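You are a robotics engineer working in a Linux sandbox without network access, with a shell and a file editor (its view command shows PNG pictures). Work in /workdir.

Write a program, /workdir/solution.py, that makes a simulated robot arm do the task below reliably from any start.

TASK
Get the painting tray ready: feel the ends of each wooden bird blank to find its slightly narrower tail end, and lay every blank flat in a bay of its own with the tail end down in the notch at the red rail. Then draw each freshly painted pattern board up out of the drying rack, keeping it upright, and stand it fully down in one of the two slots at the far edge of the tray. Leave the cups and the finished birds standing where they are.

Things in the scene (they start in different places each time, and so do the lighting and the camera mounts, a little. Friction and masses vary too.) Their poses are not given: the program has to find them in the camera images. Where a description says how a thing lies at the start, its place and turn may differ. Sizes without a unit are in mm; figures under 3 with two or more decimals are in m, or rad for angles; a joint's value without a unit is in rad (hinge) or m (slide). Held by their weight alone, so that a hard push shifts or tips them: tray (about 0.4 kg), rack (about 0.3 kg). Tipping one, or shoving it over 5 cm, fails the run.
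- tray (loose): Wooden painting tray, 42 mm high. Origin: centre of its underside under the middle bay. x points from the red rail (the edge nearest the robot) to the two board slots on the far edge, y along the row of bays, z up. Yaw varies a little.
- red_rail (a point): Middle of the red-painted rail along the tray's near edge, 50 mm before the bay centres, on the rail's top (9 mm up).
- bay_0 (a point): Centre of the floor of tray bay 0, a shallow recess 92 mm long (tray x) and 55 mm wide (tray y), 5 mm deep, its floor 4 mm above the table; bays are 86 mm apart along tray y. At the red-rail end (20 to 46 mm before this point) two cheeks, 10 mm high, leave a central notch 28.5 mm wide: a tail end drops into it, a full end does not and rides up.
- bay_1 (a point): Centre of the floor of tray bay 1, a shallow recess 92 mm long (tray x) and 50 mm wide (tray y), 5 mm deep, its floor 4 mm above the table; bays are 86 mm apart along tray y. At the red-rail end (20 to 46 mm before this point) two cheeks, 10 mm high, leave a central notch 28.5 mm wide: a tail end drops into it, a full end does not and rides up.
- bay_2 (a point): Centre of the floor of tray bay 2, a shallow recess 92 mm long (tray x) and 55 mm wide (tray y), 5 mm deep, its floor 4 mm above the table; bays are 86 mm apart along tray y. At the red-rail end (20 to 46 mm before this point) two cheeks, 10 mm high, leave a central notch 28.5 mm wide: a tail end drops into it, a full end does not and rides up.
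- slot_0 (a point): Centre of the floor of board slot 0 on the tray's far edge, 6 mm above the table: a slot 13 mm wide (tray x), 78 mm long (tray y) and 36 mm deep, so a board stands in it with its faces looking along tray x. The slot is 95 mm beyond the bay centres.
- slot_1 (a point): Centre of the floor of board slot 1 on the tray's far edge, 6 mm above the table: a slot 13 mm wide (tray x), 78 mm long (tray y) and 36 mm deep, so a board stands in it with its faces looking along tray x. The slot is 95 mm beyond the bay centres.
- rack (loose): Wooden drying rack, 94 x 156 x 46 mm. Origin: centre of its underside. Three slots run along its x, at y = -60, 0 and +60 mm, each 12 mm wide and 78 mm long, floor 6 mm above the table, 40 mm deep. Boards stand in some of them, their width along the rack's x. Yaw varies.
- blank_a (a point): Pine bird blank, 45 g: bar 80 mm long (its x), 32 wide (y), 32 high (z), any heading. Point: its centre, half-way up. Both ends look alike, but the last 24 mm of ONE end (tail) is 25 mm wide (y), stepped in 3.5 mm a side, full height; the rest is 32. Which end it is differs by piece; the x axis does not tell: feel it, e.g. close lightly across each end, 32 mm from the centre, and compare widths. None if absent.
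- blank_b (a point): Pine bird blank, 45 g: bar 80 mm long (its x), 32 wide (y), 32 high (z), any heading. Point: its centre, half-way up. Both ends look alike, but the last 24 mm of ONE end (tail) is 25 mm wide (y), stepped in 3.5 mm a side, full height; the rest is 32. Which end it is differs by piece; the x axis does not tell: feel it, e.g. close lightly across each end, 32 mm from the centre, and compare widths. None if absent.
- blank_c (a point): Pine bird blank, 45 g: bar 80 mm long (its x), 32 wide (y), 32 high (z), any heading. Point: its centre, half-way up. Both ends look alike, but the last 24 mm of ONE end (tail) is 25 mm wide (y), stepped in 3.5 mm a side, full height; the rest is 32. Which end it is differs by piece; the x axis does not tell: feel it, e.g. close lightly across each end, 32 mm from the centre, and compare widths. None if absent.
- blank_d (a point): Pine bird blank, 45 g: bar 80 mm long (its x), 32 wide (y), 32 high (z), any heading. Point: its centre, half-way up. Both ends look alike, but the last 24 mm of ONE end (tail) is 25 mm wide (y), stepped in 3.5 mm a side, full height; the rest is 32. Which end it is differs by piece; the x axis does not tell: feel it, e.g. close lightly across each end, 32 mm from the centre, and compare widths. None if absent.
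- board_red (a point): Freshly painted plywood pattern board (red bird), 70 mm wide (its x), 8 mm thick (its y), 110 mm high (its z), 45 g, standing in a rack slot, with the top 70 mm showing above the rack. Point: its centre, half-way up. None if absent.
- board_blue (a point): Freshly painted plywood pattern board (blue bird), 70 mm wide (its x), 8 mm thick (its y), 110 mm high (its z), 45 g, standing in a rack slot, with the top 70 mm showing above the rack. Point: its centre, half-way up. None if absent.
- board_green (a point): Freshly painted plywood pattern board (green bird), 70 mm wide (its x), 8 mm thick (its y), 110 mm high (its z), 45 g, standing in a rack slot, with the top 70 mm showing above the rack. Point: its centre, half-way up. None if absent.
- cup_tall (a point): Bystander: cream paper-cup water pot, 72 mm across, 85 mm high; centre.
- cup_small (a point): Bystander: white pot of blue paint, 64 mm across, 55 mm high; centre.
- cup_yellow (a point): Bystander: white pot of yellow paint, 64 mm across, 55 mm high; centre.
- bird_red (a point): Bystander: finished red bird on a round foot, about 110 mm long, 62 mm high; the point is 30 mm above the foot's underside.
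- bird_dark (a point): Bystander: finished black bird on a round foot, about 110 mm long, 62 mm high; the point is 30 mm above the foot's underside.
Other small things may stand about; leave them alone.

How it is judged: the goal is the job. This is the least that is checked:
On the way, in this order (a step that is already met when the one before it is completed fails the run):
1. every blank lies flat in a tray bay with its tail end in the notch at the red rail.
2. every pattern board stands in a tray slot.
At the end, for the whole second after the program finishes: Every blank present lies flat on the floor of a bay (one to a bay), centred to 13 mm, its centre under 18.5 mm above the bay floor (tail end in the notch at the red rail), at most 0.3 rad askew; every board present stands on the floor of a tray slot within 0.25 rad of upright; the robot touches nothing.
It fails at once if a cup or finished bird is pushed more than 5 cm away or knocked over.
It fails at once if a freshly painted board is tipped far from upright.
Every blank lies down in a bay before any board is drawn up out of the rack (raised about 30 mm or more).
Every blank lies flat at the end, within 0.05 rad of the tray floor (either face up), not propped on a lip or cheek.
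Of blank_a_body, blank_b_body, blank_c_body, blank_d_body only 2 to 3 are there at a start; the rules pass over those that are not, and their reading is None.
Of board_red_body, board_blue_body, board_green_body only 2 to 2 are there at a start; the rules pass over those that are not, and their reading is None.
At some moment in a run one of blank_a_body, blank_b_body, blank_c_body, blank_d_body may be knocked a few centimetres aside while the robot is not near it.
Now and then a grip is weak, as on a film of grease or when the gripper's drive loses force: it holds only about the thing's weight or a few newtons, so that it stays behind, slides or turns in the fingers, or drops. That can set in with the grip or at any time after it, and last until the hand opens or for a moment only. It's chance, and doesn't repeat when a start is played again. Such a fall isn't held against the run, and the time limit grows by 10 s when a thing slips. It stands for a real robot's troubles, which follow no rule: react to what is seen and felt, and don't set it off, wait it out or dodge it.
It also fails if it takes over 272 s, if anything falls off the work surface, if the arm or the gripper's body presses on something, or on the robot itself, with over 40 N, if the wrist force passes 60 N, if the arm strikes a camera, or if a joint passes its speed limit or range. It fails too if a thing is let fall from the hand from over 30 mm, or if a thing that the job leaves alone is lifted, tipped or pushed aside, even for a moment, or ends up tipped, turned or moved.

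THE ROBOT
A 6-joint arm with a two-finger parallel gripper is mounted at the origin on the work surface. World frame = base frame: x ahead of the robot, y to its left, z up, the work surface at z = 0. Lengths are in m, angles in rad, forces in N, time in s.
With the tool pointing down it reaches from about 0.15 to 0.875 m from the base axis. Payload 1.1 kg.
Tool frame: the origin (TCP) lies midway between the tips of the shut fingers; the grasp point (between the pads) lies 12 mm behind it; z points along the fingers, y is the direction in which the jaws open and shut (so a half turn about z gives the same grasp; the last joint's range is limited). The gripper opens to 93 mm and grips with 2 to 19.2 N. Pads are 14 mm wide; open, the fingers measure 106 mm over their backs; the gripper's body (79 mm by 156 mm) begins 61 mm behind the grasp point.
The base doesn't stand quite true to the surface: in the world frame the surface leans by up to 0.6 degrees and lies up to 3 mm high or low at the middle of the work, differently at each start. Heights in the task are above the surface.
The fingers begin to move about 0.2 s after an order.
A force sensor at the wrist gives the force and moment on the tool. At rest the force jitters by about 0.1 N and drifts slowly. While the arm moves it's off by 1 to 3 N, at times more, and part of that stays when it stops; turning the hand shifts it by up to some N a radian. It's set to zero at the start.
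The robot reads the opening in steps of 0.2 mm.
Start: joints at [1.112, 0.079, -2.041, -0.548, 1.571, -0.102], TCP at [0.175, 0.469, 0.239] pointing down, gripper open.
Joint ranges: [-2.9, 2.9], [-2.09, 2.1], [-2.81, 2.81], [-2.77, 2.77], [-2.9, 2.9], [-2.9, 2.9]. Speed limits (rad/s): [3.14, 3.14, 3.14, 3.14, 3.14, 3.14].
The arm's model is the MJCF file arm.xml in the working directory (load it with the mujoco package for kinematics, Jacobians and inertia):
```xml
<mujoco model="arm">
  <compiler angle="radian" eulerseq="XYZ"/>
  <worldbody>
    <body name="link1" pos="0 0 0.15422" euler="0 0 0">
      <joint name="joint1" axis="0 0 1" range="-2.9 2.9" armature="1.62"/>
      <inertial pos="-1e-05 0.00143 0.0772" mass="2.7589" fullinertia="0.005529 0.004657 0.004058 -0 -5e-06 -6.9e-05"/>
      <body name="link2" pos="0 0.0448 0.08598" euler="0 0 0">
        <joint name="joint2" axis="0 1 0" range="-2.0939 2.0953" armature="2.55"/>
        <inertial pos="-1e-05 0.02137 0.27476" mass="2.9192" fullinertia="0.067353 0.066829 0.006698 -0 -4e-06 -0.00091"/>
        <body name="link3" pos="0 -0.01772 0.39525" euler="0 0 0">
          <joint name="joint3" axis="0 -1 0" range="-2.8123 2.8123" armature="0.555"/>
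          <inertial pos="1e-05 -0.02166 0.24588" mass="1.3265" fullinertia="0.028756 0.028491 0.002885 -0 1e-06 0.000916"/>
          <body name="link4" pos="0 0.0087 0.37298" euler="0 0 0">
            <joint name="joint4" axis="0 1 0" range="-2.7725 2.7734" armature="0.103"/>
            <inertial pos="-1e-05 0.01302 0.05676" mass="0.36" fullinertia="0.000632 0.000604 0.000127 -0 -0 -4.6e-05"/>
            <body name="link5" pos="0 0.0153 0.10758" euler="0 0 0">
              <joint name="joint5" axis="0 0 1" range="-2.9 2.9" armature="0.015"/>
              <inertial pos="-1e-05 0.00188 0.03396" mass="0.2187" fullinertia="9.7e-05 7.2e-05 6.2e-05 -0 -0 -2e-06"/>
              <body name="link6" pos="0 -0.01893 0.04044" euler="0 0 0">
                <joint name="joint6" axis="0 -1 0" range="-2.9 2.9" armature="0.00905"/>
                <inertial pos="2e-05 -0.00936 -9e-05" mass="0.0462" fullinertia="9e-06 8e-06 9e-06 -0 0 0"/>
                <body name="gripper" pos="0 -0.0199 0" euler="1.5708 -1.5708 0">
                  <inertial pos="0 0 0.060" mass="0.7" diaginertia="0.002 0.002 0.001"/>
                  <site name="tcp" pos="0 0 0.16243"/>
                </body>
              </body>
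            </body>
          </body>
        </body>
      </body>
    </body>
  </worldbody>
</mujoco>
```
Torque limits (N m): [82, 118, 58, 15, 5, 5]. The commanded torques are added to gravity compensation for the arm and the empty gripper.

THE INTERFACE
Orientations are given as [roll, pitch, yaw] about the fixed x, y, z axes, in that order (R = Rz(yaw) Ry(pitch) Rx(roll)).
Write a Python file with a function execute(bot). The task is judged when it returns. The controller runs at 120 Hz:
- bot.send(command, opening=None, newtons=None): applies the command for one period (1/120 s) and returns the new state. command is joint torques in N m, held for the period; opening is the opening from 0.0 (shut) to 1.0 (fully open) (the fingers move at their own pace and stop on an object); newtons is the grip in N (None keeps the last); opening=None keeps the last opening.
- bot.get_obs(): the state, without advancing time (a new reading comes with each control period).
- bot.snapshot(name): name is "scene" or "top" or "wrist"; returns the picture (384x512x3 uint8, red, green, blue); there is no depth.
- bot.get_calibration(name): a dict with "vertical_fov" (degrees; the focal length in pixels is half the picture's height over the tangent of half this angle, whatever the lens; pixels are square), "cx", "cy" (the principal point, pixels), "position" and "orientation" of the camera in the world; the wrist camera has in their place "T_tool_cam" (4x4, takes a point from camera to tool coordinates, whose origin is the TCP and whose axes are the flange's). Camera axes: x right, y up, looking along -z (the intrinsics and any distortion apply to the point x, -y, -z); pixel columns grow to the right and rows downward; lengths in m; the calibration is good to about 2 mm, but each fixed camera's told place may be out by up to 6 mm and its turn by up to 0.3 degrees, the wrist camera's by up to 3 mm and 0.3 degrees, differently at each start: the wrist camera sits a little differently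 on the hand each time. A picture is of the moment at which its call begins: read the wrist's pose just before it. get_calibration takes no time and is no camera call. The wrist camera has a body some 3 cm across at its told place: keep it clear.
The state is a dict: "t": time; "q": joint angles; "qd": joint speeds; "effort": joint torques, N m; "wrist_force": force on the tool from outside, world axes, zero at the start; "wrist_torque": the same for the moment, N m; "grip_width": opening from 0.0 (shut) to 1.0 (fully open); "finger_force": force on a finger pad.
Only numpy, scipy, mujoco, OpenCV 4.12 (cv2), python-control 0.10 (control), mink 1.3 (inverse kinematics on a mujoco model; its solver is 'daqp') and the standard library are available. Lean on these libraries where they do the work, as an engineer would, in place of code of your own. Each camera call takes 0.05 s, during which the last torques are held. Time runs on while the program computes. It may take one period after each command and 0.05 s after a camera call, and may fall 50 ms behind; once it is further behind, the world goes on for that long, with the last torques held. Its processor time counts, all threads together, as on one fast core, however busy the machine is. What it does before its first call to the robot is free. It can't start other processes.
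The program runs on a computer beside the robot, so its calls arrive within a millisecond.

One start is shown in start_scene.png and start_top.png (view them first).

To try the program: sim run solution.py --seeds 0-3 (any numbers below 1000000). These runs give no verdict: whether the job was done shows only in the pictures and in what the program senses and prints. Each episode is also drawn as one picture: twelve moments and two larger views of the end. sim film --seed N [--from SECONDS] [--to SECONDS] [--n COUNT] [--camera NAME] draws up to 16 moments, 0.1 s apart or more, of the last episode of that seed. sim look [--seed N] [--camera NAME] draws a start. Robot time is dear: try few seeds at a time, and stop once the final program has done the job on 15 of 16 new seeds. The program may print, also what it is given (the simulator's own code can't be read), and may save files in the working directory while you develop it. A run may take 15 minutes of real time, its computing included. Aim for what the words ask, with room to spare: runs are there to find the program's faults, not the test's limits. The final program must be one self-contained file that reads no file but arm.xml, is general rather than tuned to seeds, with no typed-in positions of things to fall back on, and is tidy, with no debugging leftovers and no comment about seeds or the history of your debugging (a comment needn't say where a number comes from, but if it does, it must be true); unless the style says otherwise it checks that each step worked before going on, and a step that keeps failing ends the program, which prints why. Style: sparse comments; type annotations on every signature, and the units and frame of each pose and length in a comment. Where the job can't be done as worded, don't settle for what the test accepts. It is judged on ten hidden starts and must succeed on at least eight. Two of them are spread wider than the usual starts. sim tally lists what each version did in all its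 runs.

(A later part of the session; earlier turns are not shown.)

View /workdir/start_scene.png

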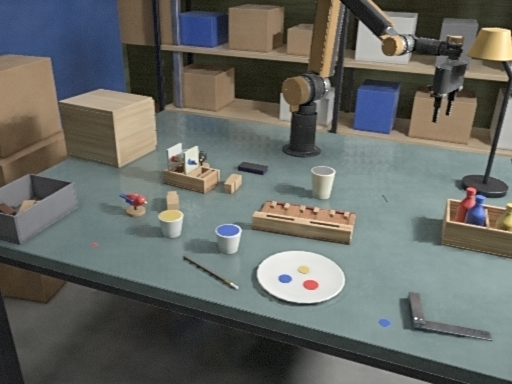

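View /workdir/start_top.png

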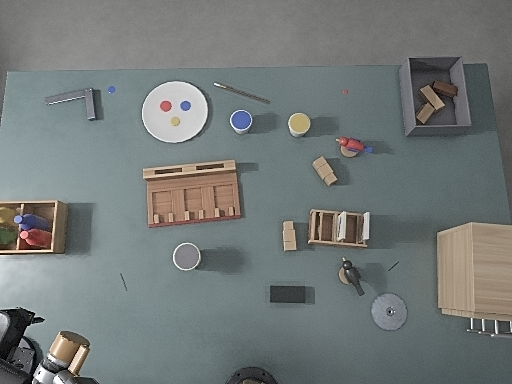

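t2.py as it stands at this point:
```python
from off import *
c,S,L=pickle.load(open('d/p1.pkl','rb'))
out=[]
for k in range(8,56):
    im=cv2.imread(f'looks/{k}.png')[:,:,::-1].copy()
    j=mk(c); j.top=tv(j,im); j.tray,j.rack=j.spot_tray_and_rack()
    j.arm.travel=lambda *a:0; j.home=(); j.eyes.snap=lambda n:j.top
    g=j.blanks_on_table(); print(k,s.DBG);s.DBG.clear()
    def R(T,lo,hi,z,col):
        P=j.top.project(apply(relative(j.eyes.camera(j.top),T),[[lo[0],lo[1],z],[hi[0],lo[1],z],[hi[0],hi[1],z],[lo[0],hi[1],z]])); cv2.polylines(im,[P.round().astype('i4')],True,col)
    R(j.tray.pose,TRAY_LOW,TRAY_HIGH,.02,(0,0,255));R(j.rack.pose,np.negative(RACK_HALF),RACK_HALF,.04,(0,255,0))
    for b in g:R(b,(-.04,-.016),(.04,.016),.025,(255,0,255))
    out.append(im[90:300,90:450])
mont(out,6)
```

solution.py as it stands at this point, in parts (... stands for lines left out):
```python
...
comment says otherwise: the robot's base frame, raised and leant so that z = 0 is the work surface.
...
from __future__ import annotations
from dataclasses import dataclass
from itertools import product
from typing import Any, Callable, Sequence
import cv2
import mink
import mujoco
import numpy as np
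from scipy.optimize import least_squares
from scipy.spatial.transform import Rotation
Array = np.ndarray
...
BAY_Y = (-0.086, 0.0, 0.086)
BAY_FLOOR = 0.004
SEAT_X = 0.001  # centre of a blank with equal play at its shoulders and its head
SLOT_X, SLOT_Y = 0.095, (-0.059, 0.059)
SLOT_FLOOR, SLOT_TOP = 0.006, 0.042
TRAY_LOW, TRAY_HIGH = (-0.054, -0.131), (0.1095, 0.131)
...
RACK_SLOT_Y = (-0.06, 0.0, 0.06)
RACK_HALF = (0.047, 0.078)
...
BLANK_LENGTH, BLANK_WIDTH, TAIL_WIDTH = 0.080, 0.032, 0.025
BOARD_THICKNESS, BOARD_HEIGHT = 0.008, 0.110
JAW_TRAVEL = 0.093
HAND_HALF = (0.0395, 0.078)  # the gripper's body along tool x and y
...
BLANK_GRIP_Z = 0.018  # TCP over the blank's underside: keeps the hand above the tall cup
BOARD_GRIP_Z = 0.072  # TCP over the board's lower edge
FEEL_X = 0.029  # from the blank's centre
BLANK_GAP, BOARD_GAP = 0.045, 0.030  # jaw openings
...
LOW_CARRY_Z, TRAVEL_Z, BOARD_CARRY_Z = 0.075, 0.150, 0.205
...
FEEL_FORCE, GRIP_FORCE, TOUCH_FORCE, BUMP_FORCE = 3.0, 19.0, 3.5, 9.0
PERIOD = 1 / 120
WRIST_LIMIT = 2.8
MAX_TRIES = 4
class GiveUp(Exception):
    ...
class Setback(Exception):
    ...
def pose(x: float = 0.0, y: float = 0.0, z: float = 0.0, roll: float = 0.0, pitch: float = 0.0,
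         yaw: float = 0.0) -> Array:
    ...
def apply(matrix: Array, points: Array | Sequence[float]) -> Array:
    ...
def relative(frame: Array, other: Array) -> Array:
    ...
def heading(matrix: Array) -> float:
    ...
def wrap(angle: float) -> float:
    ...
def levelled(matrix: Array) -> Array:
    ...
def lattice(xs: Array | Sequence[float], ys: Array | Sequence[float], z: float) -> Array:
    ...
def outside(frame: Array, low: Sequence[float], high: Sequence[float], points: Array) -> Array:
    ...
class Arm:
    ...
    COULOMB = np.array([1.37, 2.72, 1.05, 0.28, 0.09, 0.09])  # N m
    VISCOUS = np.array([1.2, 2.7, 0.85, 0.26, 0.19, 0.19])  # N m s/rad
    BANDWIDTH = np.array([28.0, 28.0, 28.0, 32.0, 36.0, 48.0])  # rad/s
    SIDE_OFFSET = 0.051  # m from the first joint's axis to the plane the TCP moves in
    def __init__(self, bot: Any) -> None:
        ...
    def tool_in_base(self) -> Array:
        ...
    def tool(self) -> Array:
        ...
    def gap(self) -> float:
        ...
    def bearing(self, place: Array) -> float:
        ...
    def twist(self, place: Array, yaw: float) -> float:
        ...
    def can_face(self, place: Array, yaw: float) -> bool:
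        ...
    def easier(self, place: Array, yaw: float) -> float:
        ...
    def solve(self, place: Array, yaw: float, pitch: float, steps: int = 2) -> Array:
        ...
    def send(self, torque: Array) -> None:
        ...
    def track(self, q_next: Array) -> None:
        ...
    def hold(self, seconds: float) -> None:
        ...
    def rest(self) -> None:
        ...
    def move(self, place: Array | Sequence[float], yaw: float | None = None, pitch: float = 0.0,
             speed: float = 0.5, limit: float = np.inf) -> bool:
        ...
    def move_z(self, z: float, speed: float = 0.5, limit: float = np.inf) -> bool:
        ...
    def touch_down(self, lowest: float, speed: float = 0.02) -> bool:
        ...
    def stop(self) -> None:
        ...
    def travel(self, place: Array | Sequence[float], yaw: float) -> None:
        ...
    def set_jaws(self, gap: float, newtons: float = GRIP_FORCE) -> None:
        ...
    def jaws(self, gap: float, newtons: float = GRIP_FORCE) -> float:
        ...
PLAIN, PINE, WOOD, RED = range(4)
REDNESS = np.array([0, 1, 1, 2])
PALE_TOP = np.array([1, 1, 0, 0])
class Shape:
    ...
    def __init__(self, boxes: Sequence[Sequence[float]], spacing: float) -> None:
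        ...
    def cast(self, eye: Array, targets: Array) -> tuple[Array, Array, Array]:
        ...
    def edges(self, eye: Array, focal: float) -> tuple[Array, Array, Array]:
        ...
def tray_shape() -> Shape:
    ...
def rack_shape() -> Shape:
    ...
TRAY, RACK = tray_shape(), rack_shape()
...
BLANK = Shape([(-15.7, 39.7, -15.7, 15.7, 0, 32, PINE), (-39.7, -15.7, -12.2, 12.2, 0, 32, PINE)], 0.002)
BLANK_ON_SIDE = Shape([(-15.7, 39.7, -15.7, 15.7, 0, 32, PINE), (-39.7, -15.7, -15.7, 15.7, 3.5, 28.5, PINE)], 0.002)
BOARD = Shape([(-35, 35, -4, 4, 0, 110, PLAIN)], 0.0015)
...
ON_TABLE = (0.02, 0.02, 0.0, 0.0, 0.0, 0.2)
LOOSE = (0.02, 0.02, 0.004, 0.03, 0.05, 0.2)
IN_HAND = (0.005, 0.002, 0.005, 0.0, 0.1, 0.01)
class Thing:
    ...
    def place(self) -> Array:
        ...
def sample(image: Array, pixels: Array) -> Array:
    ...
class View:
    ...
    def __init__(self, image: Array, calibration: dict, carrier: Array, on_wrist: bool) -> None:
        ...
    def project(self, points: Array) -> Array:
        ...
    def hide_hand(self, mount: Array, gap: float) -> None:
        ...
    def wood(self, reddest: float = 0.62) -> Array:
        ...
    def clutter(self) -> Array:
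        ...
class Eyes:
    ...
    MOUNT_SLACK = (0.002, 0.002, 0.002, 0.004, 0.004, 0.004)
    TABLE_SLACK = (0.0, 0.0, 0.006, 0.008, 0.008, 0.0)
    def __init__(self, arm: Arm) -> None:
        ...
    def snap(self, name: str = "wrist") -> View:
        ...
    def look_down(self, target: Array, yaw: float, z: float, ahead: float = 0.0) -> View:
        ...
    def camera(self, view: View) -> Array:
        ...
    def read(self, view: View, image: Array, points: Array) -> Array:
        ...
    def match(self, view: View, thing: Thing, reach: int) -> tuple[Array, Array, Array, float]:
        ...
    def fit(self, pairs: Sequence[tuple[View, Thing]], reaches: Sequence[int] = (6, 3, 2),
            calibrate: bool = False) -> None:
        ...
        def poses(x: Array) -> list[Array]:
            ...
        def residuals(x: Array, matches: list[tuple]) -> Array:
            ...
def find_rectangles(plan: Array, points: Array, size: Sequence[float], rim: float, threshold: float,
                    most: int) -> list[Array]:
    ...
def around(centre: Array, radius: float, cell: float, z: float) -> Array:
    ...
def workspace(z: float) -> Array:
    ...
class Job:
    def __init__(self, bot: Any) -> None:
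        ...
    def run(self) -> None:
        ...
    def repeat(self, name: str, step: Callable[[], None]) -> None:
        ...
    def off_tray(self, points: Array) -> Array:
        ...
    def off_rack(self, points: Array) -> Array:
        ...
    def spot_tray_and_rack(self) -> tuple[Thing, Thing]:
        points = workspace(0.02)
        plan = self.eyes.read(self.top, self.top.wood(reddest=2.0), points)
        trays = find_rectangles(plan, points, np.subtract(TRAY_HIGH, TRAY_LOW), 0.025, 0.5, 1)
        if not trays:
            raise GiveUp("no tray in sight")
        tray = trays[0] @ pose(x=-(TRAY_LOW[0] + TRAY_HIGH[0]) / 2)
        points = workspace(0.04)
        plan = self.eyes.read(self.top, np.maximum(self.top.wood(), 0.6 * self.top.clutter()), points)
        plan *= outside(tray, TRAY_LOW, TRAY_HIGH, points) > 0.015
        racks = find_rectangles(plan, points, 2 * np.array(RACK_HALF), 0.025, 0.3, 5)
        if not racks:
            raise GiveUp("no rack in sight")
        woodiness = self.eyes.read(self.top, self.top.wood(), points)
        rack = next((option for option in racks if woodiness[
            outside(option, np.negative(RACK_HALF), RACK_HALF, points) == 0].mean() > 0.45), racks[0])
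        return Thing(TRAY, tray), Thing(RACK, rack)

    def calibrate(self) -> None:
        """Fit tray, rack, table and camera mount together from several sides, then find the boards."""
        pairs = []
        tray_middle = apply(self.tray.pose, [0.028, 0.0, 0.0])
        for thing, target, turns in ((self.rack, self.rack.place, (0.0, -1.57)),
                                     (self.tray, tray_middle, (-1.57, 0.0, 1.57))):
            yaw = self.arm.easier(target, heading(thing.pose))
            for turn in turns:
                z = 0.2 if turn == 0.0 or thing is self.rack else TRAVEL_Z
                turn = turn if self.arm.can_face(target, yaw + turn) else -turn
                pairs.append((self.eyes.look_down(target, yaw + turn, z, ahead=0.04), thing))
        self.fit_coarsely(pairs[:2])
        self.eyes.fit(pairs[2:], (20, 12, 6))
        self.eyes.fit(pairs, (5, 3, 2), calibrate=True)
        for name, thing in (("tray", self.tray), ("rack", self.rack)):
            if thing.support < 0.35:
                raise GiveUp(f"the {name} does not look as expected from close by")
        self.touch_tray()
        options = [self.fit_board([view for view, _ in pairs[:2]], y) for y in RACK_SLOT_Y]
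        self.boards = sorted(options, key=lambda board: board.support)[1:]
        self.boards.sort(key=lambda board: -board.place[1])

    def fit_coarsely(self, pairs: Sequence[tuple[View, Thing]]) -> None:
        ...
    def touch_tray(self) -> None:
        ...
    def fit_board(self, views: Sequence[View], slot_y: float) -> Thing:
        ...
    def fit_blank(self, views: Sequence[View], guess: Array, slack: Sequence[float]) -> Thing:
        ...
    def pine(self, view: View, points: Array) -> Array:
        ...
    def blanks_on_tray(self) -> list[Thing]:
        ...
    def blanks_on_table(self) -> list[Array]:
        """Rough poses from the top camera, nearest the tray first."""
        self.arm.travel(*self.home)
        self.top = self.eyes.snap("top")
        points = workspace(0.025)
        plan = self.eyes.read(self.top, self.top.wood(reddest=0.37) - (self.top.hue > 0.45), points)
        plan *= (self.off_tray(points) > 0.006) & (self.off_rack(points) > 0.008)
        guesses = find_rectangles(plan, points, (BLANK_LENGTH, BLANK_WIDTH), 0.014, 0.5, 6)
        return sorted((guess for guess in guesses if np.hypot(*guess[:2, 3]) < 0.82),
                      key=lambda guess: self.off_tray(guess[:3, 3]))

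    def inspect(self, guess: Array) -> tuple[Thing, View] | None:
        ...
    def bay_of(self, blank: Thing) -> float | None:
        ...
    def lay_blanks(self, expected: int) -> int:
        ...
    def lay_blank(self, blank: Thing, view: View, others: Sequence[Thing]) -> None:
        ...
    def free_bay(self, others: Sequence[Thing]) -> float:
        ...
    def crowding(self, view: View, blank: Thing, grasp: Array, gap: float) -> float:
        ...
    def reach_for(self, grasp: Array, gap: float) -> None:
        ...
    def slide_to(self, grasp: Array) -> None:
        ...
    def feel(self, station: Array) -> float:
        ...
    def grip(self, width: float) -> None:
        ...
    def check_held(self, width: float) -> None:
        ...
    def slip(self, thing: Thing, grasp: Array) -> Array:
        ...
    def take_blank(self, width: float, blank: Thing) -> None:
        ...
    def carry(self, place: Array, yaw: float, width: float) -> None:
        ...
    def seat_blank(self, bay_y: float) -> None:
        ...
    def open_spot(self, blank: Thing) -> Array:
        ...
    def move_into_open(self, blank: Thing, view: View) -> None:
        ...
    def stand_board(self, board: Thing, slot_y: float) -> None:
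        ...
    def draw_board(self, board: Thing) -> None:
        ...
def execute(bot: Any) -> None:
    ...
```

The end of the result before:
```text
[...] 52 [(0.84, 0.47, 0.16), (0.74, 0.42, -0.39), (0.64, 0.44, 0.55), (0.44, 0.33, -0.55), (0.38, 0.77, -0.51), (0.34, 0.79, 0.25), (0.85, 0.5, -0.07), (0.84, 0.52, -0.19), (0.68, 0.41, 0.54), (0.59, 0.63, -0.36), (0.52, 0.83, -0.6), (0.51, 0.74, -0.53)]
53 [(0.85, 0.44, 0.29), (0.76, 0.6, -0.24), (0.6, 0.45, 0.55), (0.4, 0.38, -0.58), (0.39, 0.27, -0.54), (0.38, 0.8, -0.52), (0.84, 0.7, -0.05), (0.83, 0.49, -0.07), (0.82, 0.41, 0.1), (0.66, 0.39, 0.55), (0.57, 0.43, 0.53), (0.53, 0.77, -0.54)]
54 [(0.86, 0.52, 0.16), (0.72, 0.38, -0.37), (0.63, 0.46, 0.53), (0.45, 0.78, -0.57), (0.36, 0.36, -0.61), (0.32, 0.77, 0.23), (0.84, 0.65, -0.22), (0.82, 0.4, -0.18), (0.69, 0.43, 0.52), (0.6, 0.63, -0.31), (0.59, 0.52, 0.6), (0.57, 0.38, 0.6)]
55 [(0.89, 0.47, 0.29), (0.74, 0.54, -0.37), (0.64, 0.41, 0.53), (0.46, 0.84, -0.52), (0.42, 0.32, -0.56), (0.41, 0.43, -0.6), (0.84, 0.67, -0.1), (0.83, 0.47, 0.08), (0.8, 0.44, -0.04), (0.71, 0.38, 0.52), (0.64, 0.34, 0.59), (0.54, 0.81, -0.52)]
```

```bash
cd /workdir; python - <<'E'
s=open('solution.py').read()
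a=s.index("        plan = self.eyes.read(self.top, np.maximum(self.top.wood(), 0.6"); b=s.index("        return Thing(TRAY, tray), Thing(RACK, rack)")
s=s[:a]+'''        plan = self.eyes.read(self.top, np.maximum(self.top.wood(0.8), 0.6 * self.top.clutter()), points)
        plan *= outside(tray, TRAY_LOW, TRAY_HIGH, points) > 0.015
        racks = find_rectangles(plan, points, 2 * np.array(RACK_HALF), 0.025, 0.45, 4)
        if not racks:
            raise GiveUp("no rack in sight")
        rack = max(racks, key=self.rack_likeness)
'''+s[b:]
s=s.replace('''    def calibrate(self)''','''    def rack_likeness(self, rack: Array) -> float:
        """High for wood that stands free on every side, unlike a corner of some bigger box."""
        wood, taken = self.top.wood(0.8), np.maximum(self.top.clutter(), 1 - self.top.usable)
        xs, ys = (np.linspace(-half, half, 20) for half in RACK_HALF)
        beyond = np.linspace(0.025, 0.07, 10)
        sides = [lattice(sign * (RACK_HALF[0] + beyond), ys, 0.04) for sign in (-1, 1)]
        sides += [lattice(xs, sign * (RACK_HALF[1] + beyond), 0.04) for sign in (-1, 1)]
        hemmed = max(self.eyes.read(self.top, taken, apply(rack, side)).mean() for side in sides)
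        return self.eyes.read(self.top, wood, apply(rack, lattice(xs, ys, 0.04))).mean() - 0.6 * hemmed

    def calibrate(self)''')
s=s.replace("- (self.top.hue > 0.45), points)","- 2 * (self.top.hue > 0.5).astype(np.float32), points)")
s=s.replace("""(self.off_rack(points) > 0.008)
""","""(self.off_rack(points) > 0.008)
        middle = (self.tray.place + self.rack.place) / 2
""").replace("""0.014, 0.5, 6)
        return sorted((guess for guess in guesses if np.hypot(*guess[:2, 3]) < 0.82),""","""0.014, 0.55, 12)
        return sorted((guess for guess in guesses if np.linalg.norm(guess[:3, 3] - middle) < 0.4),""")
open('solution.py','w').write(s)
t=open('t2.py').read().replace("print(k,s.DBG);s.DBG.clear()","print(k,len(g),RL,[d[0] for d in s.DBG if abs(d[2]+.05)<.35 and d[0]>.5][2:]);s.DBG.clear();RL.clear()").replace("out=[]","out=[];RL=[];o=Job.rack_likeness\ndef f(s,r):\n    v=o(s,r);RL.append(round(float(v),2));return v\nJob.rack_likeness=f")
open('t2.py','w').write(t)
E
python t2.py; sed -i '/DBG/d' solution.py; sim run dev.py --seeds 0; cat $(ls -t d/*.txt | head -1)
```

```text
8 3 [0.84, 0.24, 0.28, -0.01] [0.84, 0.83, 0.83]
9 3 [0.8, 0.24] [0.85, 0.85, 0.59]
10 4 [0.77, 0.23] [0.83, 0.81, 0.81, 0.69]
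11 3 [0.39, 0.23] [0.84, 0.84, 0.83, 0.82]
12 3 [0.24, 0.76, 0.15] [0.83, 0.83, 0.81]
13 3 [0.79, 0.24] [0.81, 0.81, 0.8]
14 3 [0.72, 0.21, -0.07] [0.84, 0.84, 0.79]
15 3 [0.65, 0.18] [0.82, 0.8, 0.79]
16 3 [0.68, 0.22, 0.0] [0.85, 0.83, 0.75]
17 4 [0.69, 0.24, -0.03] [0.83, 0.81, 0.8, 0.8]
18 3 [0.74, 0.19] [0.84, 0.84, 0.82]
19 3 [0.66, 0.24] [0.83, 0.81, 0.56]
20 4 [0.77, 0.21] [0.84, 0.82, 0.81, 0.75]
21 2 [0.71, 0.17] [0.8, 0.8, 0.57]
22 4 [0.63, 0.22] [0.84, 0.83, 0.82, 0.61]
23 3 [0.77, 0.21] [0.84, 0.82, 0.79]
24 2 [0.71, 0.19, 0.25] [0.82, 0.82]
25 4 [0.75, 0.24] [0.81, 0.79, 0.79, 0.72]
26 3 [0.74, 0.21] [0.83, 0.82, 0.58]
27 2 [0.76, 0.25, 0.27] [0.84, 0.8]
28 4 [0.67, 0.22, 0.03, 0.26] [0.84, 0.83, 0.83, 0.73]
29 3 [0.82, 0.2] [0.84, 0.84]
30 3 [0.62, 0.21] [0.82, 0.8, 0.59]
31 3 [0.65, 0.21] [0.83, 0.75]
32 3 [0.77, 0.16, -0.1] [0.85, 0.83, 0.79]
33 4 [0.26, 0.85, 0.13] [0.83, 0.83, 0.77]
34 3 [0.73, 0.28, -0.15] [0.78, 0.76, 0.61]
35 3 [0.59, 0.13] [0.82, 0.8, 0.71]
36 5 [0.74, 0.19, 0.39] [0.83, 0.83, 0.83, 0.58, 0.57]
37 4 [0.67, 0.19] [0.86, 0.86, 0.85, 0.85]
38 3 [0.6, 0.27] [0.84, 0.83, 0.8]
39 3 [0.88, 0.12, -0.12] [0.85, 0.84, 0.81]
40 4 [0.84, 0.24, 0.31, -0.12] [0.83, 0.83, 0.83, 0.56]
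41 3 [0.59, 0.15, -0.11] [0.79, 0.78, 0.57]
42 2 [0.85, 0.26] [0.77]
43 3 [0.88, 0.21, 0.27] [0.84, 0.84, 0.82]
44 3 [0.81, 0.22] [0.84, 0.84, 0.83]
45 3 [0.93, 0.2] [0.84, 0.56]
46 2 [0.61, 0.17, -0.09] [0.83, 0.82]
47 4 [0.71, 0.27] [0.85, 0.83, 0.82, 0.8]
48 4 [0.82, 0.21, 0.25] [0.86, 0.84, 0.83, 0.7]
49 3 [0.71, 0.28, -0.09] [0.82, 0.82]
50 3 [0.62, 0.2, -0.18] [0.85, 0.83, 0.82]
51 4 [0.85, 0.27] [0.85, 0.84, 0.83, 0.73]
52 3 [0.71, 0.21] [0.85, 0.84, 0.81]
53 4 [0.7, 0.18] [0.84, 0.83, 0.82, 0.7]
54 3 [0.63, 0.18] [0.84, 0.82, 0.81]
55 4 [0.63, 0.24, 0.39] [0.84, 0.83, 0.8, 0.7]
seed 0: ran (87.34 s, 2.79 s of it while the program computed)
  peaks (forces smoothed over 0.04 s; joint_speed as a share of its limit): {'wrist_N': 4.99, 'joint_speed': 0.71}
  printed:
    tag 283403
    27 s: ends feel 24.8 and 31.9 mm wide
    38 s: moving a blank into the open
    59 s: ends feel 24.8 and 31.9 mm wide
    64 s, laying a blank: it slipped out of the fingers
    76 s: ends feel 24.8 and 31.9 mm wide
    Stopped: only 1 blanks are in their bays and no other is in sight
seed 0 drawn, picture: /workdir/pics/film_3_0.png
1 run
14.8 touch True [535.88 257.76  41.36]
14.8 board [ -0.37 -58.77] 0.31
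14.8 board [1.46 0.6 ] 0.78
14.8 board [ 0.38 60.46] 0.86
14.8 cal tray [441.57 271.2    0.     0.     0.    -8.21] 0.77 rack [ 540.22 -389.47    0.      0.      0.     14.27] 0.68 
   mount [-1.7   0.73 -0.68  0.09 -0.26 -0.02] table [ 0.    0.    2.03  0.37 -0.04  0.  ] [(array([ 0.38, 60.46]), 0.86), (array([1.46, 0.6 ]), 0.78)]
17.1 tray [442.61 271.52  -8.1 ] 0.75 hue 0.41
18.6 table [579. -18.  24.] [441. -51. -24.] [ 693. -132.    6.] [ 690. -267.   30.]
21.4 inspect (array([576.65, -17.63,   0.  ,   0.  ,   0.  ,  26.61]), 0.9, True)
28.5 slip [-0.01  0.45 -0.22  0.    0.28  0.03] F 19.0 gap 31.7
31.3 slip [ 0.72  0.47  0.6   0.   -0.25 -0.02] F 19.0 gap 31.7
32.5 touch True [455.35 356.78  21.81]
34.5 tray [442.72 271.54  -8.11] 0.68 hue 0.41 
    [ 0.74 86.28  4.01 -0.21 -0.26  0.12] 0.62 True 0.086
36.0 table [441. -51. -24.] [ 693. -132.    6.] [ 690. -267.   30.]
38.4 inspect (array([442.54, -50.26,   0.  ,   0.  ,   0.  , 158.83]), 0.9, True)
42.0 slip [-0.64 -0.36  0.75 -0.    0.61  0.03] F 19.0 gap 31.7
45.0 touch True [444.07 -51.04  18.03]
47.6 tray [442.65 271.58  -8.12] 0.72 hue 0.41 
    [ 0.9  86.3   3.98 -0.13 -0.44  0.07] 0.63 True 0.086
49.1 table [444. -51.  78.] [ 627. -120.    6.] [ 690. -267.   30.]
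51.4 inspect (array([444.05, -50.96,   0.  ,   0.  ,   0.  ,  77.15]), 0.95, True)
61.1 slip [-0.86  0.67  0.68 -0.   11.4  -0.46] F 19.0 gap 31.7
64.5 tray [442.59 271.57  -8.1 ] 0.74 hue 0.41 
    [ 0.63 86.31  3.88 -0.2   0.15  0.24] 0.63 True 0.086
66.0 table [438. -75. -78.] [ 627. -120.    6.] [ 690. -267.   30.]
68.3 inspect (array([437.46, -74.27,   0.  ,   0.  ,   0.  , 100.72]), 0.88, True)
77.9 slip [-0.92  0.47  0.6   0.   11.45 -0.69] F 19.0 gap 31.7
82.1 slip [ 4.22  1.52  6.06  0.   -3.56  0.9 ] F 19.0 gap 31.7
83.3 touch True [439.8  272.16  21.8 ]
85.0 tray [442.61 271.53  -8.1 ] 0.73 hue 0.42 
    [ 0.37 86.11  4.22 -0.45  0.73  0.45] 0.62 True 0.086 
    [-1.63  0.64  7.6   0.03 -2.66  0.11] 0.86 True None
85.8 inspect None
```

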